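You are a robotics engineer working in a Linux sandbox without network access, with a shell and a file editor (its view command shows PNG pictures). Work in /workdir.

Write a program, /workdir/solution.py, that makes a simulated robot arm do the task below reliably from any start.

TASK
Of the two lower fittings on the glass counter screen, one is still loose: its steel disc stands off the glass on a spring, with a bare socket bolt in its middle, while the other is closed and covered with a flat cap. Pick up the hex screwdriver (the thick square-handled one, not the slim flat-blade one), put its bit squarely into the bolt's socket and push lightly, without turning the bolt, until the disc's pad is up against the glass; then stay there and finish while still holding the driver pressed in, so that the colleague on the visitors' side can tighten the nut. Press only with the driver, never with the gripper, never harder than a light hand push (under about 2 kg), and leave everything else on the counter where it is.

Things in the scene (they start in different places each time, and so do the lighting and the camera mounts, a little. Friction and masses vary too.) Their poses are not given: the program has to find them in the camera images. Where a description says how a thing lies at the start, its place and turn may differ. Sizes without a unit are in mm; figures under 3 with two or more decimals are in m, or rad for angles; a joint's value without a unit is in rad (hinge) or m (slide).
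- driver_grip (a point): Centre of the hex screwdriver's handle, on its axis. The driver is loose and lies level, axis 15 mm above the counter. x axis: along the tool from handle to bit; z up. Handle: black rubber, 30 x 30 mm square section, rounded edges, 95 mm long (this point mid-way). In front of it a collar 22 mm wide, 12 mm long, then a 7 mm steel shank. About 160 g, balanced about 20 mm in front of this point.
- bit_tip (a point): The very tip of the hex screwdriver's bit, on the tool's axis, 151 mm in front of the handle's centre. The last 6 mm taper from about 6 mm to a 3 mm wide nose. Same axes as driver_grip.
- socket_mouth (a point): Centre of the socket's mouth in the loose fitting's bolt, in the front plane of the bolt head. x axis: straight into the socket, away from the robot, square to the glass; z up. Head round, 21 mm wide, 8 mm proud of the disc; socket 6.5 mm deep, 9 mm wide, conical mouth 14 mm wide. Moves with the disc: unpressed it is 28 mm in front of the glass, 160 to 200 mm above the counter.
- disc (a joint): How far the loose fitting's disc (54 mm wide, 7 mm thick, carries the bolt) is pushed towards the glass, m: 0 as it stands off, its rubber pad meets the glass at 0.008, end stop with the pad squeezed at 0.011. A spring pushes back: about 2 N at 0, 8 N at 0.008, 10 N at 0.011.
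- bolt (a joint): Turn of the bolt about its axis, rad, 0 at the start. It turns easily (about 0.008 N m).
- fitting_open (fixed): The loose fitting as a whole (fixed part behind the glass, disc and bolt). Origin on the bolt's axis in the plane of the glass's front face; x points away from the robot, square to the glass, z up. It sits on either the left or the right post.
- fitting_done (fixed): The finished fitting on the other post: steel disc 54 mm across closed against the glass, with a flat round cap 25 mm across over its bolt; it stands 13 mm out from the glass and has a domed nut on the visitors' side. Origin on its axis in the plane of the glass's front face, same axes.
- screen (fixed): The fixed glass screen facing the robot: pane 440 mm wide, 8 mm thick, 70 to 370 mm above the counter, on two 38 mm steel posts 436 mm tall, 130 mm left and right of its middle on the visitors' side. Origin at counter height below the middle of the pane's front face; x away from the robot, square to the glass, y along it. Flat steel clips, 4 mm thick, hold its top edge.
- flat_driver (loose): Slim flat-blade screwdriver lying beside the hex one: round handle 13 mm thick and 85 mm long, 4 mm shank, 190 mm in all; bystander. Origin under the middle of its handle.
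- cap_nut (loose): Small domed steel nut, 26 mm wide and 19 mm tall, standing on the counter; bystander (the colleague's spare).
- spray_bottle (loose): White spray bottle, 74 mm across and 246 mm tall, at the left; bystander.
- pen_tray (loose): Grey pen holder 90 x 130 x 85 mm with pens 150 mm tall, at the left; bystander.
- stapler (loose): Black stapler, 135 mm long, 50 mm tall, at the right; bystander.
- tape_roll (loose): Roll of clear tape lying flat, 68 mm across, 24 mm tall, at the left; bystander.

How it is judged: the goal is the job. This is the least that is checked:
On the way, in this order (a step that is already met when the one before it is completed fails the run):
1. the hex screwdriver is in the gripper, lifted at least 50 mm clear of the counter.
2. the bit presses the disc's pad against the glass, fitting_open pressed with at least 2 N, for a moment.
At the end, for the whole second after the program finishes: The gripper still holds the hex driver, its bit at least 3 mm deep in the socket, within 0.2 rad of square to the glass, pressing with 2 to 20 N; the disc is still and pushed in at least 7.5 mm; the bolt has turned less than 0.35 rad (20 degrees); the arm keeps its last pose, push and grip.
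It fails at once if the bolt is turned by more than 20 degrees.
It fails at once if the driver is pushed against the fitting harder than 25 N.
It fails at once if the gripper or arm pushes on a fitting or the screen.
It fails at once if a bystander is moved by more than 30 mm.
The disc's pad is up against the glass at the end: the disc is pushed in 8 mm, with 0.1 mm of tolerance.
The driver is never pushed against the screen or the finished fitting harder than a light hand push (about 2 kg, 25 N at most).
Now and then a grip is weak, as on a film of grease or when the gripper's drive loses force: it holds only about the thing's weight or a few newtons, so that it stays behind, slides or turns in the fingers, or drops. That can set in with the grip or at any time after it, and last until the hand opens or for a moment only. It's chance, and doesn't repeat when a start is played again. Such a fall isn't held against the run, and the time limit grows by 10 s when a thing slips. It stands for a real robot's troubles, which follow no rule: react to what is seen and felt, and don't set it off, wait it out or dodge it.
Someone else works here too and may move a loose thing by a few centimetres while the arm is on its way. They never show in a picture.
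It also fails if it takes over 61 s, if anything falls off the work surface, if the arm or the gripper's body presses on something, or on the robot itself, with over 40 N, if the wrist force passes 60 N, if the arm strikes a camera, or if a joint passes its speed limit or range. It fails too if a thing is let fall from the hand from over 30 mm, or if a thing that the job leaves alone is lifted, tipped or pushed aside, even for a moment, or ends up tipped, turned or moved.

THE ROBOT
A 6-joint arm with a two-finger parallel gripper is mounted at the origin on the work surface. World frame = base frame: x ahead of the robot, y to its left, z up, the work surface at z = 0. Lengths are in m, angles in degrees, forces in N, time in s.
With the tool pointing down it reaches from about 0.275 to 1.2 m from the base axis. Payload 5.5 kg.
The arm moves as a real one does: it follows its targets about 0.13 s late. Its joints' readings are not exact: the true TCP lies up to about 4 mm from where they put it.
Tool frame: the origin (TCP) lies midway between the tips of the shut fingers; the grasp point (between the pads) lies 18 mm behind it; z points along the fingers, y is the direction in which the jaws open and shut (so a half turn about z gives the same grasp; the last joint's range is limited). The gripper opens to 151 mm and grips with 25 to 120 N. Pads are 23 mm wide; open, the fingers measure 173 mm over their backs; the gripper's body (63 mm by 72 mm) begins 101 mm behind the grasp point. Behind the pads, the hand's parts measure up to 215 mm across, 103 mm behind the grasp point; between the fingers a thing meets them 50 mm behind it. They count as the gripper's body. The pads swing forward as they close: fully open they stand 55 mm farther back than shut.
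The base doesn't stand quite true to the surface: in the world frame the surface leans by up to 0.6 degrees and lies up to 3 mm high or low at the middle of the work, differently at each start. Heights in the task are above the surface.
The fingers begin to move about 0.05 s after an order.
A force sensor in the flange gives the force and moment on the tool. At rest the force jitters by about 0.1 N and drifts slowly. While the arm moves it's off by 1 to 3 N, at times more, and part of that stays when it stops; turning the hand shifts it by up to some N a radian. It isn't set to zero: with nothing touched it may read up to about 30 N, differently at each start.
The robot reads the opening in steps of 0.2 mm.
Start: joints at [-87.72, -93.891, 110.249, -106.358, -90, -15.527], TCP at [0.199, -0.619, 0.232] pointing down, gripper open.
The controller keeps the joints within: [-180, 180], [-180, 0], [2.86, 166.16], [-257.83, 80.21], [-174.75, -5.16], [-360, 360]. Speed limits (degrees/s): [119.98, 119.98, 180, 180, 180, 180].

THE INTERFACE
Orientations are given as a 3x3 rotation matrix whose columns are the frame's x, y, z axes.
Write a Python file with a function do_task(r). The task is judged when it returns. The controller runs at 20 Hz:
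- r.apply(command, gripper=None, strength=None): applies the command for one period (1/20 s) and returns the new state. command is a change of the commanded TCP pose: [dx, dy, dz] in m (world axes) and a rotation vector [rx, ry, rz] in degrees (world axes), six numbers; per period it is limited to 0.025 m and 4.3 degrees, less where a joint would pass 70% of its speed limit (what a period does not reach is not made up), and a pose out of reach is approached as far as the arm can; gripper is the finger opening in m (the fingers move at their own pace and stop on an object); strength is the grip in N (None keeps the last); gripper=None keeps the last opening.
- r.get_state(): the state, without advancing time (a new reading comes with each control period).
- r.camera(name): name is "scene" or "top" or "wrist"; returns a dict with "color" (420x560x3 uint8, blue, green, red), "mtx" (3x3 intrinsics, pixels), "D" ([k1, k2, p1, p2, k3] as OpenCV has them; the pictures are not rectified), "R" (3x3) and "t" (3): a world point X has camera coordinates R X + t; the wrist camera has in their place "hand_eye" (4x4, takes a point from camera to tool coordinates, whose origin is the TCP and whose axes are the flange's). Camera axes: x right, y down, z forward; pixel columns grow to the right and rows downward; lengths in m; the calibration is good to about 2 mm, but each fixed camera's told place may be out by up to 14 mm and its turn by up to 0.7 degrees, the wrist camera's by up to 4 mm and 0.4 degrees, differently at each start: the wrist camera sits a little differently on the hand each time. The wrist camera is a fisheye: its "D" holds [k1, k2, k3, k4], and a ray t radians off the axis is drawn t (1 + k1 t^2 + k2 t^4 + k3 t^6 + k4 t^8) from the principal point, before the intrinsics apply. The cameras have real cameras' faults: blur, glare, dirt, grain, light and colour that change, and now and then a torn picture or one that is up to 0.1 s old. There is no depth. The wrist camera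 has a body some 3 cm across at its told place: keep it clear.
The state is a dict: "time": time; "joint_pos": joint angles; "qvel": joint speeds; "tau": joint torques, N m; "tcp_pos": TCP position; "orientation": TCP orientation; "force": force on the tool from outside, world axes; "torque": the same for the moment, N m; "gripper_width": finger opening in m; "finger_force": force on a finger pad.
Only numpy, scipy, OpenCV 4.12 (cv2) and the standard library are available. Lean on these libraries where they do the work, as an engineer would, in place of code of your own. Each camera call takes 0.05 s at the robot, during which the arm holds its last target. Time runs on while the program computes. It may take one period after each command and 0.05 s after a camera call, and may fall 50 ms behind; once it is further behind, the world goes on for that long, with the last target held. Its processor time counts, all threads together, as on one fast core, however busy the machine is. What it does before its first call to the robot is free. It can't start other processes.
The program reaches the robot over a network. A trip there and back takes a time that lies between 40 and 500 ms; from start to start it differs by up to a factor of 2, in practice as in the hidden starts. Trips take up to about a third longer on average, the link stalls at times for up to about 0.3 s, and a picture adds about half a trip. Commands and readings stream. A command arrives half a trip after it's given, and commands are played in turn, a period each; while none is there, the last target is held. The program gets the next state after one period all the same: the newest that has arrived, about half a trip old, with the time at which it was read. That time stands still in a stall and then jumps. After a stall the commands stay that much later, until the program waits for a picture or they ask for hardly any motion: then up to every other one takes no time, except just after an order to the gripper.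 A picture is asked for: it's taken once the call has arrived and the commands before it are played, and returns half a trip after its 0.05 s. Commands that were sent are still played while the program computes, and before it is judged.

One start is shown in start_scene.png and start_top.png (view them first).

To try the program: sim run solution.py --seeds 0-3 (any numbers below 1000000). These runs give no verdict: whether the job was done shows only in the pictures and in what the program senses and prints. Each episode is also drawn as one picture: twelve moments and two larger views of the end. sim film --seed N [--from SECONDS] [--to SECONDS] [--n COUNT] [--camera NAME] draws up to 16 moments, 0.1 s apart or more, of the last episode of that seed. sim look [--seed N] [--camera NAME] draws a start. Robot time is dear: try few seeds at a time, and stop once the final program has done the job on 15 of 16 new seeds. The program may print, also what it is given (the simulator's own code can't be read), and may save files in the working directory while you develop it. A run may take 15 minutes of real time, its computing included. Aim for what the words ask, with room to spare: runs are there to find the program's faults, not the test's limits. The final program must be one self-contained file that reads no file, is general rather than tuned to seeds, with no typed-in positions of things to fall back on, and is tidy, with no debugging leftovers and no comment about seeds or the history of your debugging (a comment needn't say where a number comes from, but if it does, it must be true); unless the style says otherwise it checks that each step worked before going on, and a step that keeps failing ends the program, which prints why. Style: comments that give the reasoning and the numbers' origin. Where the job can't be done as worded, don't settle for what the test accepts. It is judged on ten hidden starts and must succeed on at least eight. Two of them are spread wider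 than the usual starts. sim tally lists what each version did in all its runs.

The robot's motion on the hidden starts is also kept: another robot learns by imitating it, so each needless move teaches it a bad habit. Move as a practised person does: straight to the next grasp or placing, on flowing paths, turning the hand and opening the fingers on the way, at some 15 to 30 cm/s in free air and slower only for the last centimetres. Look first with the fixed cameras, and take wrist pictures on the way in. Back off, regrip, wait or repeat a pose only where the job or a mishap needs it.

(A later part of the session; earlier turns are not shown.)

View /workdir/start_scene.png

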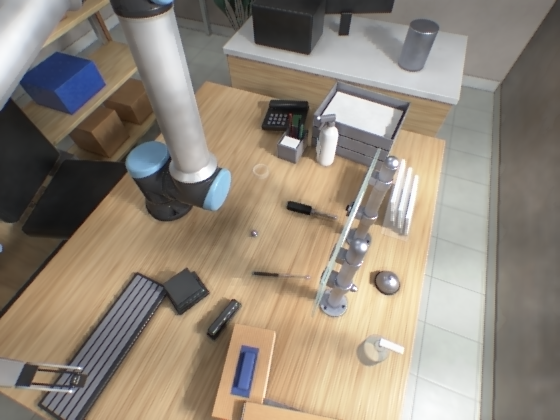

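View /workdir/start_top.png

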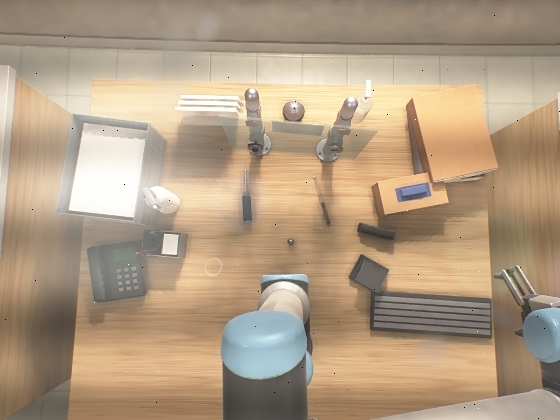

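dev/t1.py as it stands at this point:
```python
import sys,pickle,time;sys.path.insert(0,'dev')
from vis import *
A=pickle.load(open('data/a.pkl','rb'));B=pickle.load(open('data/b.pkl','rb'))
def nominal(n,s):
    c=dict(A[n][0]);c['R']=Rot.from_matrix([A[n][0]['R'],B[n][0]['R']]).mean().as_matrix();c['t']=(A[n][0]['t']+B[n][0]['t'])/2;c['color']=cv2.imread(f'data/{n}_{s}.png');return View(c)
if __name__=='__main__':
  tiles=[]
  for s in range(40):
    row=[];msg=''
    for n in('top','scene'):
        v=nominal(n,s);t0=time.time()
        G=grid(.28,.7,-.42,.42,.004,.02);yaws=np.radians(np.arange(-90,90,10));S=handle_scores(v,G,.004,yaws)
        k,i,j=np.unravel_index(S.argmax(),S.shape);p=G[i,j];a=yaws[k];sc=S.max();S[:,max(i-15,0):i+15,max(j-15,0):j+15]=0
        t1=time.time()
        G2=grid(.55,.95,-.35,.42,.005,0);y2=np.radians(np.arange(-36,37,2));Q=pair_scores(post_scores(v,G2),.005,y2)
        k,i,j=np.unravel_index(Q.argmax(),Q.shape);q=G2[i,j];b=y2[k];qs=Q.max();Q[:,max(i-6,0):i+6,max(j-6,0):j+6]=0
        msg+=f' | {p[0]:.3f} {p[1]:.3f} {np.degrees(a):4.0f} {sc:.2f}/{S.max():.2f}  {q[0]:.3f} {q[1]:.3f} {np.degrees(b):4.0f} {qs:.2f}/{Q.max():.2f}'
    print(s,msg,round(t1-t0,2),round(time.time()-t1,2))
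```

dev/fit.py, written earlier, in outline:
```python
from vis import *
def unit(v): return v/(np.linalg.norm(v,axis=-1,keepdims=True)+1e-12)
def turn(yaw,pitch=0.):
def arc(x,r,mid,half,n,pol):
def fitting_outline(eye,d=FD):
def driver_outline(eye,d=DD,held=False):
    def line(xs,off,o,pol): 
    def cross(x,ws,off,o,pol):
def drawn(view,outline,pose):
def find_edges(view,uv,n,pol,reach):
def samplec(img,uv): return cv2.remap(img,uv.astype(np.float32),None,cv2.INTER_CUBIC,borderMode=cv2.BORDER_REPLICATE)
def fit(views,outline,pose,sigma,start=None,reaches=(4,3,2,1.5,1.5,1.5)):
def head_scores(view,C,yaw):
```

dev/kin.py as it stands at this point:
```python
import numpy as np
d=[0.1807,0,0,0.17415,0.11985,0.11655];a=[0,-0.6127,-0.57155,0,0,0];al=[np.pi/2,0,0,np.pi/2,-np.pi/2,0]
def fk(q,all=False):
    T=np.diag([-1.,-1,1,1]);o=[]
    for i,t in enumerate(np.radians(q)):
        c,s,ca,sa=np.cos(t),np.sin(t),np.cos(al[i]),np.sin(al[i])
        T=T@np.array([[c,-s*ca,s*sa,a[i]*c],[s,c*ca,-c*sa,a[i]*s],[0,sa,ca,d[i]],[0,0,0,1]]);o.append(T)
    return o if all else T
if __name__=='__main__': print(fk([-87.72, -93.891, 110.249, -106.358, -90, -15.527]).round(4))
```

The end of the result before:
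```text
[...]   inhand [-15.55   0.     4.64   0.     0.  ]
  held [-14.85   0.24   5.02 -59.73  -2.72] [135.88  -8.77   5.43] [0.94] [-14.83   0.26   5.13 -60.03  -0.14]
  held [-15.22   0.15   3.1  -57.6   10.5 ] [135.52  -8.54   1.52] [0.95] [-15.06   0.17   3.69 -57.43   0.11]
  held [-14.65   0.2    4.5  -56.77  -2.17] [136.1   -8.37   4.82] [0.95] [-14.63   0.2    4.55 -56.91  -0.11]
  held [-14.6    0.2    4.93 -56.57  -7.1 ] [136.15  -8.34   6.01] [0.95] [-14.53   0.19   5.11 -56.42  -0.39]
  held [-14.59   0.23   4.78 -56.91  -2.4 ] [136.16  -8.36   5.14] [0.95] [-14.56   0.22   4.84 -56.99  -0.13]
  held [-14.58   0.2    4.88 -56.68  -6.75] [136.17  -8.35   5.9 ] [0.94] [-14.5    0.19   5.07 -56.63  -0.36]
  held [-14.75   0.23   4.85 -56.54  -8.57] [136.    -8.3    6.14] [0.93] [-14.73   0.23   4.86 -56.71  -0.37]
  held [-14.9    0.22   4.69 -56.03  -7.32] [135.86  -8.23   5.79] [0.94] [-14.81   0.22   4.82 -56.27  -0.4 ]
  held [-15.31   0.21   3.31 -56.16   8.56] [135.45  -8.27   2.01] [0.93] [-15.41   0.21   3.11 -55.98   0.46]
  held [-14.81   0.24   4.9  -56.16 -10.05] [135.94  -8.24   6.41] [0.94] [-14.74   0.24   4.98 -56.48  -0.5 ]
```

```bash
cd /workdir; for s in $(seq 40 99); do for c in top scene; do f=$(sim look --seed $s --camera $c | cut -d' ' -f2); mv $f data/${c}_$s.png; done; done
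cat > dev/t5.py <<'E'
import sys;sys.path.insert(0,'dev')
from t1 import *
from fit import turn
from kin import fk
from scipy.optimize import least_squares
np.set_printoptions(precision=3,suppress=True,linewidth=200)
out=[]
for s in range(100):
    v=nominal('top',s)
    G=grid(.28,.7,-.38,.42,.004,.02);yaws=np.radians(np.arange(-90,90,10));S=handle_scores(v,G,.004,yaws)
    k,i,j=np.unravel_index(S.argmax(),S.shape);p=G[i,j];a=yaws[k]
    G2=grid(.5,.95,-.35,.42,.005,0);y2=np.radians(np.arange(-36,37,2));Q=pair_scores(post_scores(v,G2),.005,y2)
    k,i,j=np.unravel_index(Q.argmax(),Q.shape);q=G2[i,j];b=y2[k]
    if Q.max()<.18 or S.max()<.35: continue
    loc=lambda d:(p+d*turn(a)[:,0]-q)@turn(b)+[.045,0,0]
    c=loc(.078);out.append((np.hypot(c[0],max(abs(c[1])-.22,0)),s,*c[:2],*loc(.151)[:2],*q[:2],b,*p[:2],a))
out=np.array(sorted(out));print(out[:16]);print(out.min(0),out.max(0))
q=np.array([-20,-120,138,-110,-90,-20.])
for tilt in(10,20,30):
  for z in(.08,.18):
    for x in(.42,.38,.36,.34,.32,.30,.28,.26):
        R=turn(0,-np.radians(tilt))@np.diag([1,-1,-1.])
        def f(q):
            T=fk(q);return np.r_[T[:3,3]+.2825*T[:3,2]-[x,0,z],Rot.from_matrix((T[:3,:3]@turn(-np.pi/2)).T@R).as_rotvec()]
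        r=least_squares(f,q)
        if r.cost<1e-8:print(tilt,z,x,round(x-.399*np.sin(np.radians(tilt)),3),r.x.round())
E
python3 dev/t5.py
```

```text
[[ 0.027 15.     0.005 -0.247  0.07  -0.281  0.63   0.035 -0.209  0.48  -0.148 -0.698]
 [ 0.044 19.     0.031 -0.251  0.098 -0.224  0.575  0.14  -0.209  0.432 -0.116  0.175]
 [ 0.053 35.     0.01  -0.272  0.08  -0.29   0.585  0.06  -0.105  0.448 -0.18  -0.349]
 [ 0.076 43.    -0.076  0.058 -0.006  0.04   0.69  -0.035  0.07   0.488  0.028 -0.175]
 [ 0.082 58.     0.064 -0.271  0.136 -0.261  0.605  0.135 -0.14   0.508 -0.136  0.   ]
 [ 0.087 30.    -0.087  0.129 -0.014  0.137  0.685  0.03   0.07   0.468  0.136  0.175]
 [ 0.089 88.    -0.089  0.033 -0.017  0.043  0.74   0.045  0.035  0.528  0.06   0.175]
 [ 0.091 84.    -0.091 -0.109 -0.019 -0.102  0.705  0.08   0.07   0.5   -0.052  0.175]
 [ 0.091 26.    -0.091  0.223 -0.018  0.22   0.63   0.01   0.035  0.408  0.228  0.   ]
 [ 0.094  5.    -0.089  0.252 -0.03   0.295  0.59  -0.03  -0.105  0.416  0.196  0.524]
 [ 0.098 79.    -0.098  0.006 -0.03   0.033  0.715 -0.13  -0.209  0.5   -0.108  0.175]
 [ 0.099  7.    -0.099  0.049 -0.034  0.083  0.725 -0.07  -0.14   0.516 -0.028  0.349]
 [ 0.099 44.    -0.099 -0.179 -0.028 -0.194  0.59   0.045  0.209  0.408 -0.16   0.   ]
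 [ 0.103 25.    -0.103 -0.016 -0.03  -0.016  0.71  -0.04   0.     0.484 -0.056  0.   ]
 [ 0.104 93.    -0.104 -0.064 -0.033 -0.046  0.69   0.095 -0.07   0.46   0.028  0.175]
 [ 0.107 45.    -0.107 -0.211 -0.041 -0.182  0.645  0.065  0.105  0.448 -0.2    0.524]]
[ 0.027  1.    -0.321 -0.359 -0.296 -0.349  0.575 -0.15  -0.279  0.328 -0.356 -0.698] [ 0.351 99.     0.064  0.376  0.136  0.411  0.755  0.15   0.209  0.548  0.416  1.396]
10 0.08 0.42 0.351 [ -30. -123.  148. -124.  -85.  -29.]
10 0.08 0.38 0.311 [ -34. -131.  150. -118.  -84.  -34.]
10 0.08 0.36 0.291 [ -37. -135.  151. -114.  -84.  -36.]
10 0.08 0.34 0.271 [ -40. -140.  152. -109.  -84.  -40.]
10 0.08 0.32 0.251 [ -44. -146.  153. -104.  -83.  -44.]
10 0.08 0.3 0.231 [ -49. -152.  153.  -98.  -82.  -49.]
10 0.08 0.28 0.211 [ -56. -158.  153.  -90.  -82.  -55.]
10 0.08 0.26 0.191 [ -66. -167.  152.  -80.  -81.  -66.]
10 0.18 0.42 0.351 [ -30. -128.  139. -110.  -85.  -29.]
10 0.18 0.38 0.311 [ -34. -135.  141. -105.  -84.  -34.]
10 0.18 0.36 0.291 [ -37. -138.  141. -101.  -84.  -36.]
10 0.18 0.34 0.271 [ -40. -142.  142.  -98.  -84.  -40.]
10 0.18 0.32 0.251 [ -44. -146.  143.  -94.  -83.  -44.]
10 0.18 0.3 0.231 [ -49. -151.  143.  -89.  -82.  -49.]
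10 0.18 0.28 0.211 [ -56. -156.  143.  -83.  -82.  -55.]
10 0.18 0.26 0.191 [ -66. -162.  142.  -75.  -81.  -66.]
20 0.08 0.42 0.284 [ -38. -134.  154. -126.  -78.  -36.]
20 0.08 0.38 0.244 [ -46. -146.  156. -114.  -76.  -44.]
20 0.08 0.36 0.224 [ -51. -153.  156. -106.  -75.  -49.]
20 0.08 0.34 0.204 [ -59. -162.  156.  -95.  -73.  -57.]
20 0.08 0.32 0.184 [ -72. -172.  154.  -79.  -71.  -71.]
20 0.18 0.42 0.284 [ -38. -139.  145. -112.  -78.  -36.]
20 0.18 0.38 0.244 [ -46. -148.  146. -103.  -76.  -44.]
20 0.18 0.36 0.224 [ -51. -153.  146.  -96.  -75.  -49.]
20 0.18 0.34 0.204 [ -59. -158.  146.  -88.  -73.  -57.]
20 0.18 0.32 0.184 [ -72. -166.  144.  -75.  -71.  -71.]
30 0.08 0.42 0.22 [ -52. -153.  160. -117.  -67.  -48.]
30 0.08 0.38 0.181 [ -75. -176.  157.  -80.  -61.  -73.]
30 0.18 0.42 0.22 [ -52. -154.  150. -106.  -67.  -48.]
30 0.18 0.38 0.181 [ -75. -169.  147.  -77.  -61.  -73.]
```

```bash
cd /workdir; cat > solution.py <<'E'
"""Pick up the hex screwdriver and hold the loose fitting's disc against the glass with it.

Plan: the fixed cameras give the driver and the screen to a few centimetres. Wrist pictures on
the way in give the handle, then the bit in the hand and the socket, to about a millimetre. Bit
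and socket are measured by the same camera with the hand turned the same way, so the error in the
camera's told place cancels. The push itself is steered by the force sensor.

Units are m, rad, N and s. A pose is [x, y, z, yaw, pitch]. Sizes of things are those of the task
unless marked "fitted" (from pictures) or "measured" (in trial runs).
"""
from collections import namedtuple

import cv2
import numpy as np
from scipy import ndimage
from scipy.interpolate import BSpline
from scipy.spatial.transform import Rotation

cv2.setNumThreads(1)

PERIOD = 0.05
AHEAD, LEFT, UP = np.eye(3)

# Driver, from the centre of its handle.
AXIS_HEIGHT = 0.015
BIT = 0.151

# Screen, from the middle of the pane's front face.
POST_SIDE = 0.13
POST_BACK = 0.047                   # fitted
MOUTH_OUT = 0.028

# The push, as travel of the bit past the unpressed mouth of the socket.
SOCKET_DEPTH = 0.0065
END_STOP = SOCKET_DEPTH + 0.011
HOLD_FORCE = 14.0                   # above the 10 N at the end stop, well under the 20 N allowed

OPENING = 0.05                      # 10 mm a side: slim enough to pass the driver lying beside it
FREE_SPEED = 0.28
WRIST_BACK = 0.399                  # TCP to wrist centre (measured; the arm is a UR10e)
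SHOULDER_OFFSET = 0.174             # the wrist centre cannot come nearer to the base axis

# tilt: forward lean of the fingers; along: place on the handle, from its centre. The first choice
# holds the driver at its balance point, and its lean sets the camera 40 mm farther from the
# glass. The others draw the hand back further, for a driver that lies close to the screen.
Grasp = namedtuple("Grasp", "tilt along")
GRASPS = [Grasp(np.radians(tilt), along) for tilt, along in
          [(10, 0.018), (15, 0.018), (20, 0.015), (20, 0.0), (20, -0.015), (25, -0.025)]]


class Failure(Exception):
    """A step did not work and trying again would not help."""


class Slipped(Exception):
    """The driver is not held as it was gripped."""


# ---------------------------------------------------------------- geometry

def unit(v):
    return v / (np.linalg.norm(v, axis=-1, keepdims=True) + 1e-12)


def wrap(angle):
    return (angle + np.pi) % (2 * np.pi) - np.pi


def turn(yaw, pitch=0.0):
    c, s, cp, sp = np.cos(yaw), np.sin(yaw), np.cos(pitch), np.sin(pitch)
    return np.array([[c * cp, -s, c * sp], [s * cp, c, s * sp], [-sp, 0.0, cp]])


def to_world(pose, points):
    return pose[:3] + np.asarray(points) @ turn(*pose[3:]).T


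def to_local(pose, points):
    return (np.asarray(points) - pose[:3]) @ turn(*pose[3:])


def hand_axes(yaw, tilt):
    """Fingers down and leaning forward by tilt, with the camera's side towards yaw."""
    return turn(yaw, -tilt) * [1, -1, -1]


def grid(*axes):
    return np.stack(np.meshgrid(*axes, indexing="ij"), -1)


def around(reach, step):
    return np.arange(-reach, reach + step / 2, step)


def peak(scores):
    return np.unravel_index(scores.argmax(), scores.shape)


# ---------------------------------------------------------------- pictures

def sample(image, uv, how=cv2.INTER_LINEAR):
    rows = np.ascontiguousarray(uv, np.float32).reshape(-1, uv.shape[-2], 2)
    values = cv2.remap(image, rows, None, how, borderMode=cv2.BORDER_REPLICATE)
    return values.reshape(uv.shape[:-1] + image.shape[2:])


class View:
    """A picture and its camera. For the wrist camera, give the hand's pose."""

    def __init__(self, shot, tcp=None, axes=None):
        self.shot = shot
        self.K, self.D = np.asarray(shot["mtx"]), np.ravel(shot["D"])
        self.fisheye = "hand_eye" in shot
        if self.fisheye:
            mount = np.asarray(shot["hand_eye"])
            self.R, self.eye = (axes @ mount[:3, :3]).T, tcp + axes @ mount[:3, 3]
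        else:
            self.R = np.asarray(shot["R"])
            self.eye = -self.R.T @ np.asarray(shot["t"])
        self.image = cv2.GaussianBlur(shot["color"].astype(np.float32), (0, 0), 0.6)
        # Differences of logarithms do not depend on how bright the light is.
        self.log = cv2.log(self.image + 12)
        self.grey = cv2.transform(self.log, np.full((1, 3), 1 / 3))
        # Red minus blue: high on wood, low on rubber and steel, blind to the steel's highlights.
        self.warmth = self.image[..., 2] - self.image[..., 0]
        self._edges = None

    def project(self, points):
        """Pixels of world points. Written out, as cv2's fisheye model stops at 90 degrees."""
        c = (points - self.eye) @ self.R.T
        radius = np.hypot(c[..., 0], c[..., 1]) + 1e-12
        if self.fisheye:
            t, k = np.arctan2(radius, c[..., 2]), self.D[::-1]
        else:
            t, k = radius / c[..., 2], self.D[[4, 1, 0]]
        scale = t * np.polyval([*k, 1.0], t * t) / radius
        return c[..., :2] * scale[..., None] * self.K.diagonal()[:2] + self.K[:2, 2]

    def edge_support(self, points, tangents):
        """Up to 1 where an edge runs along the tangent, 0 on average in clutter."""
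        if self._edges is None:
            planes = np.dstack([self.grey, 2 * (self.log[..., 2] - self.log[..., 0])])
            planes = cv2.GaussianBlur(planes, (0, 0), 0.7)
            gx, gy = cv2.Sobel(planes, -1, 1, 0), cv2.Sobel(planes, -1, 0, 1)
            xx, yy, xy = (p[..., 0] + p[..., 1] for p in (gx * gx, gy * gy, gx * gy))
            energy = xx + yy
            floor = 2 * np.median(energy[::4, ::4]) + 0.5 * cv2.blur(energy, (15, 15)) + 1e-7
            self._edges = np.dstack([xx - yy, 2 * xy]) / (energy + floor)[..., None]
        uv = self.project(points)
        tx, ty = np.moveaxis(unit(self.project(points + 1e-3 * tangents) - uv), -1, 0)
        edges = sample(self._edges, uv)
        return edges[..., 0] * (ty * ty - tx * tx) - edges[..., 1] * 2 * tx * ty


# ---------------------------------------------------------------- fitting outlines to edges
# An outline is a list of (points, tangents, outward directions, kind of edge) in the thing's own
# frame, for an eye at a given place in that frame.

ANY, DARK_INSIDE, DARK_OUTSIDE, WOOD_OUTSIDE = range(4)


def fitting_outline(eye):
    """The loose fitting, from the socket's mouth: black head, steel disc, black pad behind it.

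    Depths and radii are fitted; chamfers make them differ from the task's by up to 1.5 mm.
    """
    near = np.arctan2(eye[2], eye[1])
    far = near + np.pi
    parts = []
    for depth, radius, middle, half, count, kind in [
            (-0.0006, 0.0100, far, 1.5, 13, DARK_INSIDE), (0.0080, 0.0100, near, 1.5, 13, DARK_INSIDE),
            (0.0079, 0.0264, far, 1.5, 21, ANY), (0.0141, 0.0255, near, 1.0, 11, DARK_OUTSIDE),
            (0.0187, 0.0260, near, 1.0, 11, DARK_INSIDE)]:
        angle = middle + np.linspace(-half, half, count)
        out = np.outer(np.cos(angle), LEFT) + np.outer(np.sin(angle), UP)
        parts.append((depth * AHEAD + radius * out, np.cross(AHEAD, out), out, np.full(count, kind)))
    return parts


def driver_outline(eye, pads_at=None, with_tip=True):
    """The driver, from the handle's centre. The ends (one has a cap) and widths are fitted."""
    facing = unit(eye * [0, 1, 1])
    across = np.array([0.0, -facing[2], facing[1]])
    parts = []

    def line(start, direction, steps, out, kind=WOOD_OUTSIDE):
        ones = np.ones((len(steps), 1))
        parts.append((start + np.outer(steps, direction), ones * direction, ones * out,
                      np.full(len(steps), kind)))

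    handle = np.linspace(-0.038, 0.038, 10)
    if pads_at is not None:
        handle = handle[abs(handle - pads_at) > 0.019]      # the fingers hide the rest
    for out in (across, -across):
        line(0.010 * np.sign(out) + 0.005 * out, AHEAD, handle, out)
        line(0.0105 * out, AHEAD, [0.052, 0.055], out)
        line(0.0034 * out, AHEAD, np.linspace(0.066, 0.140, 12), out)
    end = np.linspace(-0.007, 0.007, 6)
    line(-0.0518 * AHEAD + 0.012 * facing, across, end, -AHEAD)
    line(0.0475 * AHEAD + 0.010 * facing, across, end, AHEAD, DARK_INSIDE)
    line(0.0584 * AHEAD, across, [-0.008, -0.0065, 0.0065, 0.008], AHEAD)
    if with_tip:
        line(0.1498 * AHEAD, across, np.linspace(-0.0007, 0.0007, 4), AHEAD)
    return parts


def find_edges(view, uv, normals, kinds, reach):
    """Offset in pixels along each normal to the best edge within reach, and its weight (0 to 1)."""
    steps = around(reach + 1, 0.25)
    profiles = sample(view.image, uv[:, None] + steps[:, None] * normals[:, None], cv2.INTER_CUBIC)
    slope = 4 * ndimage.gaussian_filter1d(profiles, 2, axis=1, order=1)
    light, warmth = slope.mean(2), 1.5 * (slope[..., 2] - slope[..., 0])
    strength = np.choose(kinds[:, None], [np.hypot(light, warmth), light, -light, warmth]).clip(0)
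    before, here, after = strength[:, :-2], strength[:, 1:-1], strength[:, 2:]
    merit = ((here > before) & (here >= after)) * np.sqrt(here) * np.exp(-0.7 * (steps[1:-1] / reach) ** 2)
    best = np.arange(len(uv)), merit.argmax(1)
    a, b, c = before[best], here[best], after[best]
    offset = steps[1:-1][best[1]] + 0.125 * (a - c) / np.minimum(a - 2 * b + c, -1e-6)
    usable = (merit[best] > 0) & ((uv > 2) & (uv < np.array(view.grey.shape[::-1]) - 3)).all(1)
    return np.where(usable, offset, 0.0), usable * b * b / (b * b + 9)


def fit_outline(views, outline, prior, spread, reaches=(4, 3, 2, 1.5, 1.5), start=None):
    """The pose that lays the outline on the edges, and the share of it found in each view.

    Edges are sought anew in each round, within fewer pixels each time. The prior's spread holds
    what the pictures say little about.
    """
    pose = np.array(prior if start is None else start, float)
    stiffness = np.diag(1 / np.square(spread))
    for reach in reaches:
        found = []
        for view in views:
            points, tangents, out, kinds = map(np.concatenate, zip(*outline(to_local(pose, view.eye))))
            uv, along, outside = view.project(to_world(pose, [points, points + 1e-3 * tangents,
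                                                              points + 1e-3 * out]))
            normals = unit(along - uv)[:, ::-1] * [1, -1]
            normals[(normals * (outside - uv)).sum(1) < 0] *= -1
            nudged = view.project(np.array([to_world(pose + d, points) for d in 1e-5 * np.eye(5)]))
            found.append((((nudged - uv) * normals).sum(2).T / 1e-5,
                          *find_edges(view, uv, normals, kinds, reach)))
        jacobian, offset, weight = map(np.concatenate, zip(*found))
        miss = offset
        for _ in range(4):          # least squares with Cauchy weights; an edge is good to 0.5 px
            weighted = jacobian.T * weight / (1 + (3 * miss / reach) ** 2) / 0.5 ** 2
            change = np.linalg.solve(weighted @ jacobian + stiffness,
                                     weighted @ offset + stiffness @ (prior - pose))
            miss = offset - jacobian @ change
        pose += change
    return pose, ((weight > 0.3) & (abs(miss) < 0.8)).reshape(len(views), -1).mean(1)


# ---------------------------------------------------------------- finding the driver

def handle_scores(view, places, yaws):
    """For each yaw and place, how much darker a 95 x 30 mm patch is than all four of its sides.

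    The stapler is too long for that and the flat driver's handle too thin.
    """
    step = places[1, 0, 0] - places[0, 0, 0]
    plan = sample(view.grey, view.project(places))
    rows, cols = plan.shape
    size = int(np.hypot(rows, cols))

    def mean(image, length, width):
        return cv2.blur(image, (round(width / step) | 1, round(length / step) | 1))

    def at(image, ahead, left):
        return np.roll(image, (-round(ahead / step), -round(left / step)), (0, 1))

    scores = []
    for yaw in yaws:
        spin = cv2.getRotationMatrix2D((cols / 2, rows / 2), -np.degrees(yaw), 1)
        spin[:, 2] += (size - cols) / 2, (size - rows) / 2
        upright = cv2.warpAffine(plan, spin, (size, size), borderMode=cv2.BORDER_REPLICATE)
        cell, side, end = mean(upright, 0.026, 0.004), mean(upright, 0.08, 0.008), mean(upright, 0.008, 0.036)
        inside = np.max([at(cell, a, b) for a in (-0.028, 0, 0.028) for b in (-0.008, 0.008)], 0)
        sides = np.array([at(side, 0, -0.032), at(side, 0, 0.032), at(end, -0.064, 0), at(end, 0.064, 0)]) - inside
        least = sides.min(0)
        score = np.minimum((least + sides.mean(0)) / 2, 2 * least)
        scores.append(cv2.warpAffine(score, spin, (cols, rows), flags=cv2.WARP_INVERSE_MAP | cv2.INTER_LINEAR))
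    return np.array(scores)


def follow_shank(view, handle):
    """The handle's pose turned to point along the shank, at either end, and the shank's contrast."""
    strips = grid(np.linspace(0.07, 0.14, 8), around(0.008, 0.002), [-0.008, 0, 0.008])
    shank = np.stack([strips[..., 0], strips[..., 1] + strips[..., 2], 0 * strips[..., 0]], -1)
    yaws = handle[3] + np.concatenate([around(0.2, 0.025), np.pi + around(0.2, 0.025)])
    warmth = sample(view.warmth, view.project(np.array([handle[:3] + shank @ turn(y).T for y in yaws])))
    contrast = np.median(np.minimum(warmth[..., 0], warmth[..., 2]) - warmth[..., 1], axis=1)
    contrast *= 1 - 0.3 * (strips[0, :, 0, 1] / 0.008) ** 2     # it leaves the handle in the middle
    return np.array([*handle[:3], wrap(yaws[peak(contrast)[0]]), 0.0]), contrast.max()


def survey_driver(views):
    """The driver to a few centimetres, wherever the arm can reach it on the counter."""
    places = grid(np.arange(0.22, 0.8, 0.004), around(0.48, 0.004), [0.02])[:, :, 0]
    yaws = np.radians(np.arange(-90, 90, 10))
    each = [handle_scores(view, places, yaws) for view in views]
    # The told camera poses disagree by up to some 30 mm, so each camera's peaks are widened.
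    together = sum(ndimage.maximum_filter(s, (3, 9, 9), mode=("wrap", "nearest", "nearest")) for s in each)
    _, i, j = peak(together)
    if together.max() < 0.25 * len(views):      # measured: the handle gives 0.3 to 1 in each view
        return None
    near = np.s_[max(i - 8, 0):i + 9, max(j - 8, 0):j + 9]
    sightings, weights, heading = [], [], 0
    for view, scores in zip(views, each):
        scores = scores[(slice(None), *near)]
        k, a, b = peak(scores)
        pose, contrast = follow_shank(view, np.array([*places[near][a, b], yaws[k], 0.0]))
        sightings.append(pose)
        weights.append(max(scores.max(), 0.01) ** 2)
        heading += weights[-1] * max(contrast, 0.1) * np.exp(1j * pose[3])
    return np.array([*np.average(sightings, 0, weights)[:2], AXIS_HEIGHT, np.angle(heading), 0.0])


def measure_driver(view, guess, near=False):
    """The lying driver's pose from a wrist picture, or None. Its apparent length gives the height."""
    def candidates():
        if near:
            yield guess
        places = grid(guess[0] + around(0.15, 0.003), guess[1] + around(0.15, 0.003), [0.022])[:, :, 0]
        yaws = guess[3] + np.radians(np.arange(-90, 90, 7.5))
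        scores = ndimage.gaussian_filter(handle_scores(view, places, yaws), (0, 1, 1))
        for _ in range(3):          # the dark fingers can look like a handle too
            k, i, j = peak(scores)
            scores[:, max(i - 5, 0):i + 6, max(j - 5, 0):j + 6] = -1
            yield follow_shank(view, np.array([*places[i, j, :2], AXIS_HEIGHT, yaws[k], 0.0]))[0]

    for start in candidates():
        prior = np.array([*start[:2], AXIS_HEIGHT, start[3], 0.0])
        pose, share = fit_outline([view], driver_outline, prior, [0.02, 0.02, 0.006, 0.1, 0.004],
                                  reaches=(6, 5, 4, 3, 2, 1.5, 1.5))
        if share[0] > 0.7 and abs(pose[2] - AXIS_HEIGHT) < 0.014:
            return pose
    return None


# ---------------------------------------------------------------- finding the screen

def screen_scores(view, places, yaws):
    """For each yaw and place of the point midway between the posts, the edges of two posts there."""
    foot = places.reshape(-1, 1, 3)
    angle = np.linspace(0, 2 * np.pi, 16, endpoint=False)[:, None]
    ring = np.cos(angle) * AHEAD + np.sin(angle) * LEFT
    base = view.edge_support(foot + 0.044 * ring + 0.005 * UP, np.cross(UP, ring))      # fitted
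    side = unit(np.cross(UP, foot - view.eye))
    bare = np.outer([0.07, 0.11, 0.24, 0.29, 0.385, 0.405], UP)     # clear of fitting and clip
    wall = view.edge_support(foot + np.concatenate([bare + 0.019 * side, bare - 0.019 * side], 1), UP)
    top = foot + 0.417 * UP
    over = unit(np.cross(top - view.eye, side))
    angle = np.linspace(0.2, np.pi - 0.2, 7)[:, None]
    dome = view.edge_support(top + 0.019 * (np.cos(angle) * side + np.sin(angle) * over),
                             np.cos(angle) * over - np.sin(angle) * side)
    post = ((base.mean(1) + wall.mean(1) + dome.mean(1)) / 3).reshape(places.shape[:2])
    step = places[1, 0, 0] - places[0, 0, 0]
    scores = []
    for yaw in yaws:
        dx, dy = POST_SIDE * turn(yaw)[:2, 1] / step
        a, b = (cv2.warpAffine(post, np.array([[1, 0, s * dy], [0, 1, s * dx]]), post.shape[::-1]) for s in (1, -1))
        scores.append((a + b) / 4 + np.minimum(a, b) / 2)
    return np.array(scores)


def screen_pose(scores, places, yaws):
    k, i, j = peak(scores)
    return np.array([*(places[i, j] - POST_BACK * turn(yaws[k])[:, 0]), yaws[k], 0.0])


def survey_screen(views):
    """The screen to a few centimetres, wherever it stands in front of the robot."""
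    places = grid(np.arange(0.45, 0.95, 0.006), around(0.42, 0.006), [0.0])[:, :, 0]
    yaws = np.radians(around(36, 2))
    together = sum(ndimage.maximum_filter(screen_scores(view, places, yaws), 5) for view in views)
    if together.max() < 0.15 * len(views):      # measured: the posts give 0.2 to 0.45 in each view
        return None
    return screen_pose(ndimage.gaussian_filter(together, 1), places, yaws)


def measure_screen(view, guess):
    """The screen to some 5 mm from a wrist picture, or the guess if the posts show too weakly."""
    middle = to_world(guess, POST_BACK * AHEAD)
    places = grid(middle[0] + around(0.1, 0.004), middle[1] + around(0.18, 0.004), [0.0])[:, :, 0]
    yaws = guess[3] + np.radians(around(8, 1))
    scores = screen_scores(view, places, yaws) * (np.linalg.norm(places - middle, axis=2) < 0.045)
    return screen_pose(scores, places, yaws) if scores.max() > 0.15 else guess


def seek_socket(views, screen, side):
    """The best place for the socket on one post, and how much more loose than capped it looks.

    Both fittings have the disc's outline, but only the loose one is black in the middle.
    """
    axes = turn(screen[3])
    offsets = grid(around(0.015, 0.0025), around(0.015, 0.0025), 0.18 + around(0.03, 0.0025))
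    mouths = to_world(screen, offsets.reshape(-1, 1, 3) + [-MOUTH_OUT, side * POST_SIDE, 0])
    angle = np.linspace(0, 2 * np.pi, 8, endpoint=False)[:, None]
    ring = np.cos(angle) * LEFT + np.sin(angle) * UP
    dark = edges = 0
    for view in views:
        head = sample(view.grey, view.project(mouths + (0.006 * ring[::2] + 0.002 * AHEAD) @ axes.T))
        disc = sample(view.grey, view.project(mouths + (0.019 * ring + 0.008 * AHEAD) @ axes.T))
        # The darker part of the disc, less one sample that the head itself may hide.
        dark += (np.sort(disc)[:, 1:5].mean(1) - head.mean(1)).clip(-0.1, 0.5) / len(views)
        parts = fitting_outline((view.eye - mouths.mean((0, 1))) @ axes)
        points, tangents = (np.concatenate(p)[::3] @ axes.T for p in list(zip(*parts))[:2])
        edges += view.edge_support(mouths + points, tangents).mean(1) / len(views)
    mouth = mouths[np.argmax(edges + dark), 0]
    return np.array([*mouth, screen[3], 0.0]), np.max(edges + dark) - np.max(edges - dark)


# ---------------------------------------------------------------- keeping clear of the screen

# The hand as spheres (tool x, y, z, radius): camera, fingers and links when 50 mm open (fitted),
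# body, wrist.
HAND = np.array([(0.1, 0, -0.222, 0.02)]
                + [(0, s * y, z, 0.02) for s in (1, -1)
                   for y, z in [(0.02, -0.02), (0.042, -0.06), (0.042, -0.09), (0.03, -0.12)]]
                + [(0, 0, z, 0.046) for z in np.arange(-0.14, -0.3, -0.03)]
                + [(0, 0, z, 0.06) for z in (-0.33, -0.39)])
# The screen as boxes (low corner, high corner): pane with its clips, then fittings and posts.
SCREEN = np.array([[(-0.004, -0.22, 0.07), (0.012, 0.22, 0.375)]]
                  + [[(x0, y - half, z0), (x1, y + half, z1)] for y in (POST_SIDE, -POST_SIDE)
                     for x0, x1, half, z0, z1 in [(-MOUTH_OUT, 0, 0.027, 0.13, 0.23), (0.01, 0.07, 0.025, 0, 0.44)]])


def screen_distance(screen, points):
    local = to_local(screen, points)[:, None]
    return np.linalg.norm(local - local.clip(SCREEN[:, 0], SCREEN[:, 1]), axis=2).min(1)


def clearance(screen, poses):
    """Least gap between hand and screen over some hand poses [x, y, z, yaw, tilt]."""
    centres = np.concatenate([p[:3] + HAND[:, :3] @ hand_axes(*p[3:]).T for p in poses])
    return (screen_distance(screen, centres).reshape(len(poses), -1) - HAND[:, 3]).min()


def wrist_centre(pose):
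    return pose[:3] - WRIST_BACK * hand_axes(*pose[3:])[:, 2]


def wrist_radius(pose):
    return np.hypot(*wrist_centre(pose)[:2])


# ---------------------------------------------------------------- the arm

def curve(*corners):
    """Hand poses along a polyline with rounded corners."""
    degree = min(2, len(corners) - 1)
    knots = np.r_[[0] * degree, np.linspace(0, 1, len(corners) - degree + 1), [1] * degree]
    corners = np.array(corners)
    corners[:, 3] = np.unwrap(corners[:, 3])
    return BSpline(knots, corners, degree)(np.linspace(0, 1, 60))


def shifted(pose, by):
    return pose + np.array([*by, 0, 0])


class Arm:
    """Keeps the commanded hand pose [x, y, z, yaw, tilt] and the latest state."""

    def __init__(self, robot):
        self.robot = robot
        self.state = robot.get_state()
        self.forces = [self.state["force"]]
        self.pose = self.measured()

    def measured(self):
        x = np.asarray(self.state["orientation"])[:, 0]
        return np.array([*self.state["tcp_pos"], np.arctan2(x[1], x[0]), np.arcsin(x[2])])

    def step(self, pose=None, **grip):
        pose = self.pose if pose is None else pose
        spin = Rotation.from_matrix(hand_axes(*pose[3:]) @ hand_axes(*self.pose[3:]).T)
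        self.state = self.robot.apply([*(pose - self.pose)[:3], *spin.as_rotvec(degrees=True)], **grip)
        self.forces.append(self.state["force"])
        self.pose = pose

    def force(self, periods=1):
        return np.mean(self.forces[-periods:], 0)

    def follow(self, path, speed, stop=None, ramp=0.35, **grip):
        """Move along the path, easing in and out. Returns False if stop() cut it short."""
        # Turning the hand or the base counts as way too, which keeps the joints under 60 deg/s.
        wrists = np.array([wrist_centre(p)[:2] for p in path])
        base = (np.arctan2(wrists[:, 1], wrists[:, 0])
                - np.arcsin((SHOULDER_OFFSET / np.linalg.norm(wrists, axis=1)).clip(0, 1)))
        moves = np.diff(path, axis=0)
        way = np.r_[0, np.cumsum(np.max([np.linalg.norm(moves[:, :3], axis=1), 0.3 * abs(np.diff(base)),
                                         0.3 * np.linalg.norm(moves[:, 3:], axis=1)], 0) + 1e-9)]
        pace = np.convolve(np.ones(int(way[-1] / speed / PERIOD) + 1), np.hanning(round(ramp / PERIOD) + 2)[1:-1])
        for done in np.cumsum(pace) / pace.sum() * way[-1]:
            self.step(np.array([np.interp(done, way, column) for column in path.T]), **grip)
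            grip = {}
            if stop is not None and stop():
                return False
        return True

    def move(self, *corners, speed=FREE_SPEED, **options):
        return self.follow(curve(self.pose, *corners), speed, **options)

    def look(self, settle=5):
        """A wrist picture. Five periods cover the arm's lag and a picture that is 0.1 s old."""
        for _ in range(settle):
            self.step()
        shot = self.robot.camera("wrist")
        self.state = self.robot.get_state()
        if settle and np.abs(self.state["qvel"]).max() > 0.6:       # still moving: the link stalled
            return self.look(settle - 1)
        return View(shot, np.asarray(self.state["tcp_pos"]), np.asarray(self.state["orientation"]))

    def look_around(self):
        return [View(self.robot.camera(name)) for name in ("top", "scene")]

    def holds_handle(self):
        return 0.022 < self.state["gripper_width"] < 0.036     # measured: 26 to 30 mm, by strength


# ---------------------------------------------------------------- picking up

def grasp_pose(driver, grasp, above=0.0):
    """The fingertips end 8 mm over the counter, as the camera may misjudge it by 4 mm or so."""
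    tcp = to_world(driver, grasp.along * AHEAD) + (0.008 - AXIS_HEIGHT + above) * UP
    return np.array([*tcp, driver[3], grasp.tilt])


def choose_grasp(driver, screen):
    gaps = [clearance(screen, [grasp_pose(driver, g, above) for above in (0, 0.035, 0.07)]) for g in GRASPS]
    if max(gaps) < 0.006:
        raise Failure("the driver lies too close to the screen for the hand")
    return next(g for g, gap in zip(GRASPS, gaps) if gap >= min(0.018, max(gaps)))


def go_above(arm, driver, screen):
    """Travel to a pose 110 mm over the handle, drawn back from the screen as far as needed."""
    back = -turn(screen[3])[:, 0]
    for retreat in np.arange(0.01, 0.16, 0.015):
        goal = shifted(grasp_pose(driver, GRASPS[0], 0.11), retreat * back)
        goal[3] = arm.pose[3] + wrap(goal[3] - arm.pose[3])
        # Stay high over the things on the counter, and pass the base at a distance.
        middle = shifted(arm.pose + 0.75 * (goal - arm.pose), retreat * back)
        middle[2] = max(arm.pose[2], goal[2])
        middle[:2] *= max(1, 0.37 / np.hypot(*middle[:2]))
        path = curve(arm.pose, middle, goal)
        # The screen is known to some 30 mm here.
        if clearance(screen, path[::2]) >= min(0.04, clearance(screen, path[:1]) - 0.002):
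            break
    else:
        raise Failure("there is no way to the driver past the screen")
    arm.follow(path, FREE_SPEED, ramp=0.5, gripper=OPENING)


def find_driver(arm, driver, screen):
    """From a rough place (or none) of the driver, get the hand above it and measure it and the screen."""
    for _ in range(3):
        if driver is None:
            driver = survey_driver(arm.look_around() + [arm.look(0)])
        if driver is None:
            continue
        go_above(arm, driver, screen)
        for settle in (2, 0):
            view = arm.look(settle)
            found = measure_driver(view, driver)
            if found is not None:
                return found, measure_screen(view, screen), view
        driver = None
    raise Failure("the hex driver cannot be found")


def line_up(arm, driver, screen):
    """Stop with the fingertips 13 mm over the handle and measure it last thing, as it may get moved."""
    for _ in range(4):
        grasp = choose_grasp(driver, screen)
        goal = grasp_pose(driver, grasp, 0.035)
        arm.move(shifted(goal, 0.4 * max(arm.pose[2] - goal[2], 0) * UP), goal, speed=0.2)
        for settle in (5, 0):
            view = arm.look(settle)
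            found = measure_driver(view, driver, near=True)
            if found is not None:
                break
        else:
            return None
        lined_up = np.linalg.norm((found - driver)[:2]) < 0.012 and abs(wrap(found[3] - driver[3])) < 0.15
        driver = found
        if lined_up:
            return driver, grasp, view
    return None


def grip(arm, driver, grasp):
    """Close on the handle. Returns the driver's pose in the level frame at the TCP."""
    goal, free = grasp_pose(driver, grasp), arm.force(3)
    if not arm.move(shifted(goal, 0.025 * UP), goal, speed=0.12, ramp=0.25,
                    stop=lambda: (arm.force() - free)[2] > 15):
        arm.move(shifted(goal, 0.035 * UP))
        raise Slipped("the fingers landed on something")
    for _ in range(2):
        arm.step()
    # The pads swing forward as they squeeze, which would press the driver onto the counter. So
    # close lightly; the full strength comes with the lift.
    arm.step(gripper=0.0, strength=25)
    for _ in range(30):
        arm.step()
        if arm.state["finger_force"] > 15 or arm.state["gripper_width"] < 0.02:
            break
    if not arm.holds_handle():
        raise Slipped("the fingers did not close on the handle")
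    level = np.array([*arm.measured()[:4], 0.0])
    return np.array([*(to_local(level, driver[:3]) * [1, 0, 1]), 0.0, driver[4]])


# ---------------------------------------------------------------- carrying

def bit_offset(held, yaw):
    return turn(yaw) @ to_world(held, BIT * AHEAD)


def hand_for_bit(bit, held, yaw, tilt):
    return np.array([*(bit - bit_offset(held, yaw)), yaw, tilt])


def way_out(start, held, screen):
    """Corners that lift the lying driver and bring its bit 60 mm in front of the glass."""
    shank = start[:3] + to_world(held, np.outer(np.linspace(0.05, BIT, 12), AHEAD)) @ turn(start[3]).T
    # The pane ends 70 mm over the counter: a shank that lies under it has to come out low.
    rise = 0.04 if screen_distance(screen, shank + 0.08 * UP).min() < 0.012 else 0.07
    lifted = shifted(start, rise * UP)
    too_near = to_local(screen, shank[-1])[0] + 0.06
    if too_near < 0.02:
        return [lifted]
    slant = np.cos(start[3] - screen[3])
    back = turn(start[3])[:, 0] / slant if slant > 0.5 else turn(screen[3])[:, 0]
    corners = [lifted, shifted(lifted, -too_near * back)]
    if too_near > 0.06:         # past the pane's end: two corners more keep the way out straight
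        corners[1:1] = [shifted(lifted, -f * too_near * back) for f in (0.2, 0.8)]
    return corners


def carry(arm, *corners, **options):
    if not arm.move(*corners, stop=lambda: not arm.holds_handle(), **options):
        raise Slipped("the driver left the fingers")


def viewing_pose(socket, held, tilt):
    """On the way up to the socket, where the camera sees it well from the front.

    With the steep view from the last stop this gives the socket's height by triangulation.
    """
    for gap in np.arange(0.08, 0.029, -0.01):
        bit = to_world(socket, -gap * AHEAD)
        bit[2] = max(socket[2] - 0.1, 0.08)
        pose = hand_for_bit(bit, held, socket[3], tilt)
        if wrist_radius(pose) > SHOULDER_OFFSET + 0.06:
            break
    if wrist_radius(pose) < SHOULDER_OFFSET + 0.01:
        raise Failure("the fitting is too near the robot's base")
    return pose


def see_held(view, held, grasp, spread, **options):
    """The driver in the hand: its pose in the level frame at the TCP, and the share of it seen."""
    in_hand = View(view.shot, np.zeros(3), hand_axes(0.0, grasp.tilt))
    with_tip = options.pop("with_tip", True)
    pose, share = fit_outline([in_hand], lambda eye: driver_outline(eye, grasp.along, with_tip),
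                              held, spread, **options)
    return pose, share[0]


# ---------------------------------------------------------------- the job

def do_task(r):
    arm = Arm(r)
    views = arm.look_around()
    driver, screen = survey_driver(views), survey_screen(views)
    print(driver, screen)
    driver, screen, v0 = find_driver(arm, driver, screen)
    print(driver, screen)
    driver, grasp, v1 = line_up(arm, driver, screen)
    print(driver, grasp)
    held = grip(arm, driver, grasp)
    sides = [seek_socket([v0, v1], screen, s) for s in (1, -1)]
    print(held, sides)
    socket = max(sides, key=lambda s: s[1])[0]
    side = np.sign(to_local(screen, socket[:3])[1])
    carry(arm, *way_out(arm.pose, held, screen), viewing_pose(socket, held, grasp.tilt), strength=80)
    va = arm.look()
    free, q = see_held(va, held, grasp, [.01, .005, .01, .03, .03], reaches=(6, 5, 4, 3, 2, 1.5, 1.5))
    held, q2 = see_held(va, held, grasp, [.01, .005, .001, .03, .005], start=free, reaches=(2, 1.5, 1.5))
    print('held', free, q, held, q2)
    socket, ev = seek_socket([va], screen, side)
    socket, q = fit_outline([va], fitting_outline, socket, [.01, .01, .01, .02, .007])
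    print('socket', socket, ev, q)
    yaw = arm.pose[3]
    carry(arm, hand_for_bit(to_world(socket, -.015 * AHEAD), held, yaw, grasp.tilt), speed=.2)
    vb = arm.look()
    socket, q = fit_outline([va, vb], fitting_outline, socket, [.01, .01, .01, .02, .007])
    print('socket', socket, q)
    push_experiment(arm, socket, held, grasp, yaw)
E
cat > dev/rec.py <<'E'

import pickle,time,traceback
np.set_printoptions(precision=4,suppress=True,linewidth=200)
class Rec:
    def __init__(s,r): s.r=r;s.log=[];s.shots=[]
    def apply(s,c,**k):
        st=s.r.apply(c,**k);s.log.append((st,np.array(c),k));return st
    def get_state(s): return s.r.get_state()
    def camera(s,n):
        c=s.r.camera(n);s.shots.append((n,c,s.r.get_state(),len(s.log)));return c
_task=do_task
EXTRA={}
def do_task(r):
    q=Rec(r)
    try:_task(q)
    except Exception: print(traceback.format_exc())
    name='/workdir/data/r_%s_%d.pkl'%(TAG,abs(q.shots[0][1]['t'][0])*1e6);print(name)
    pickle.dump((q.log,q.shots,EXTRA),open(name,'wb'))
E
cat > dev/exp1.py <<'E'
TAG='e1'
def push_experiment(arm,socket,held,grasp,yaw):
    zero=arm.force(3);A=turn(socket[3]);off=bit_offset(held,yaw);T=[]
    EXTRA.update(T=T,socket=socket,held=held,grasp=grasp)
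    def go(l):
        arm.step(hand_for_bit(to_world(socket,l),held,yaw,grasp.tilt))
        m=to_local(socket,arm.state['tcp_pos']+off);f=(arm.force()-zero)@A;T.append((arm.state['time'],*l,*m,*f));return m,f
    arm.move(hand_for_bit(to_world(socket,[-.003,0,0]),held,yaw,grasp.tilt),speed=.04)
    l=np.array([-.003,0,0])
    while l[0]<.022:
        m,f=go(l)
        if f[0]<-13:break
        l[0]+=.0003 if l[0]<.009 else .0002 if (l[0]<.015 and f[0]>-8) else .00007
    for i in range(10):go(l)
    arm.look(0)
    while l[0]>.010: l[0]-=.0005;go(l)
    res=[]
    for ax in(2,1):
        w=[]
        for sg in(1,-1):
            while abs(l[ax])<.007:
                l[ax]+=sg*.00012;m,f=go(l)
                if -sg*f[ax]>2.5:break
            w.append(m[ax])
        while l[ax]<np.mean(w): l[ax]+=.0003;go(l)
        res.append((np.mean(w)*1e3,(w[0]-w[1])*1e3))
    print('centre z,y (mm, width)',np.array(res))
E
cat solution.py dev/rec.py dev/exp1.py > dev/run.py; sim run dev/run.py --seeds 4-5
```

```text
seed 4: ran (31.87 s, 0.37 s of it while the program computed)
  peaks (forces smoothed over 0.04 s; joint_speed as a share of its limit): {'wrist_N': 29.99, 'joint_speed': 0.39}
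  printed:
    [ 0.4097  0.108   0.015  -0.05    0.    ] [ 0.6615  0.0485  0.     -0.1396  0.    ]
    [ 0.4313  0.1     0.0163 -0.0508  0.0012] [ 0.6694  0.0397  0.     -0.1222  0.    ]
    [ 0.4311  0.1004  0.0163 -0.0559  0.0004] Grasp(tilt=np.float64(0.17453292519943295), along=0.018)
    [-0.0181 -0.      0.0068  0.      0.0004] [(array([ 0.6726,  0.1728,  0.19  , -0.1222,  0.    ]), np.float64(-0.07364845275878906)), (array([ 0.6304, -0.089 ,  0.165 , -0.1222,  0.    ]), np.float64(0.8704129002813501))]
    held [-0.018  -0.0004  0.0044  0.0017  0.0061] 0.9833333333333333 [-0.018  -0.0004  0.005   0.0016  0.0027] 0.9833333333333333
    socket [ 0.6268 -0.0856  0.1657 -0.1232  0.0024] 0.860121035068053 [0.8986]
    socket [ 0.6268 -0.0857  0.1657 -0.1233  0.006 ] [0.8986 0.913 ]
    centre z,y (mm, width) [[ 1.0365  7.3451]
     [-0.3723  6.2137]]
    /workdir/data/r_e1_47217.pkl
seed 5: ran (32.08 s, 0.38 s of it while the program computed)
  peaks (forces smoothed over 0.04 s; joint_speed as a share of its limit): {'wrist_N': 30.69, 'joint_speed': 0.4}
  printed:
    [0.4051 0.1752 0.015  0.4201 0.    ] [ 0.5353 -0.0311  0.     -0.1047  0.    ]
    [ 0.4122  0.1806  0.0148  0.4647 -0.0006] [ 0.5434 -0.0343  0.     -0.1222  0.    ]
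    [ 0.4119  0.181   0.0139  0.4737 -0.0005] Grasp(tilt=np.float64(0.17453292519943295), along=0.018)
    [-0.0181 -0.      0.0069  0.     -0.0005] [(array([ 0.527 ,  0.1037,  0.18  , -0.1222,  0.    ]), np.float64(0.7414546083410588)), (array([ 0.514 , -0.1465,  0.1575, -0.1222,  0.    ]), np.float64(0.08422564826834472))]
    held [-0.0182 -0.0014  0.0035 -0.0074 -0.0242] 0.9833333333333333 [-0.018  -0.0013  0.0057 -0.0084 -0.0034] 0.9
    socket [ 0.5288  0.0981  0.1782 -0.1123 -0.0006] 0.8135193349454635 [0.8261]
    socket [ 0.5282  0.0983  0.1787 -0.1077 -0.0027] [0.8116 0.913 ]
    centre z,y (mm, width) [[-0.4593  7.3019]
     [ 0.5157  6.1666]]
    /workdir/data/r_e1_34426.pkl
seed 4 drawn, picture: /workdir/pics/film_7_4.png
seed 5 drawn, picture: /workdir/pics/film_7_5.png
2 run
```

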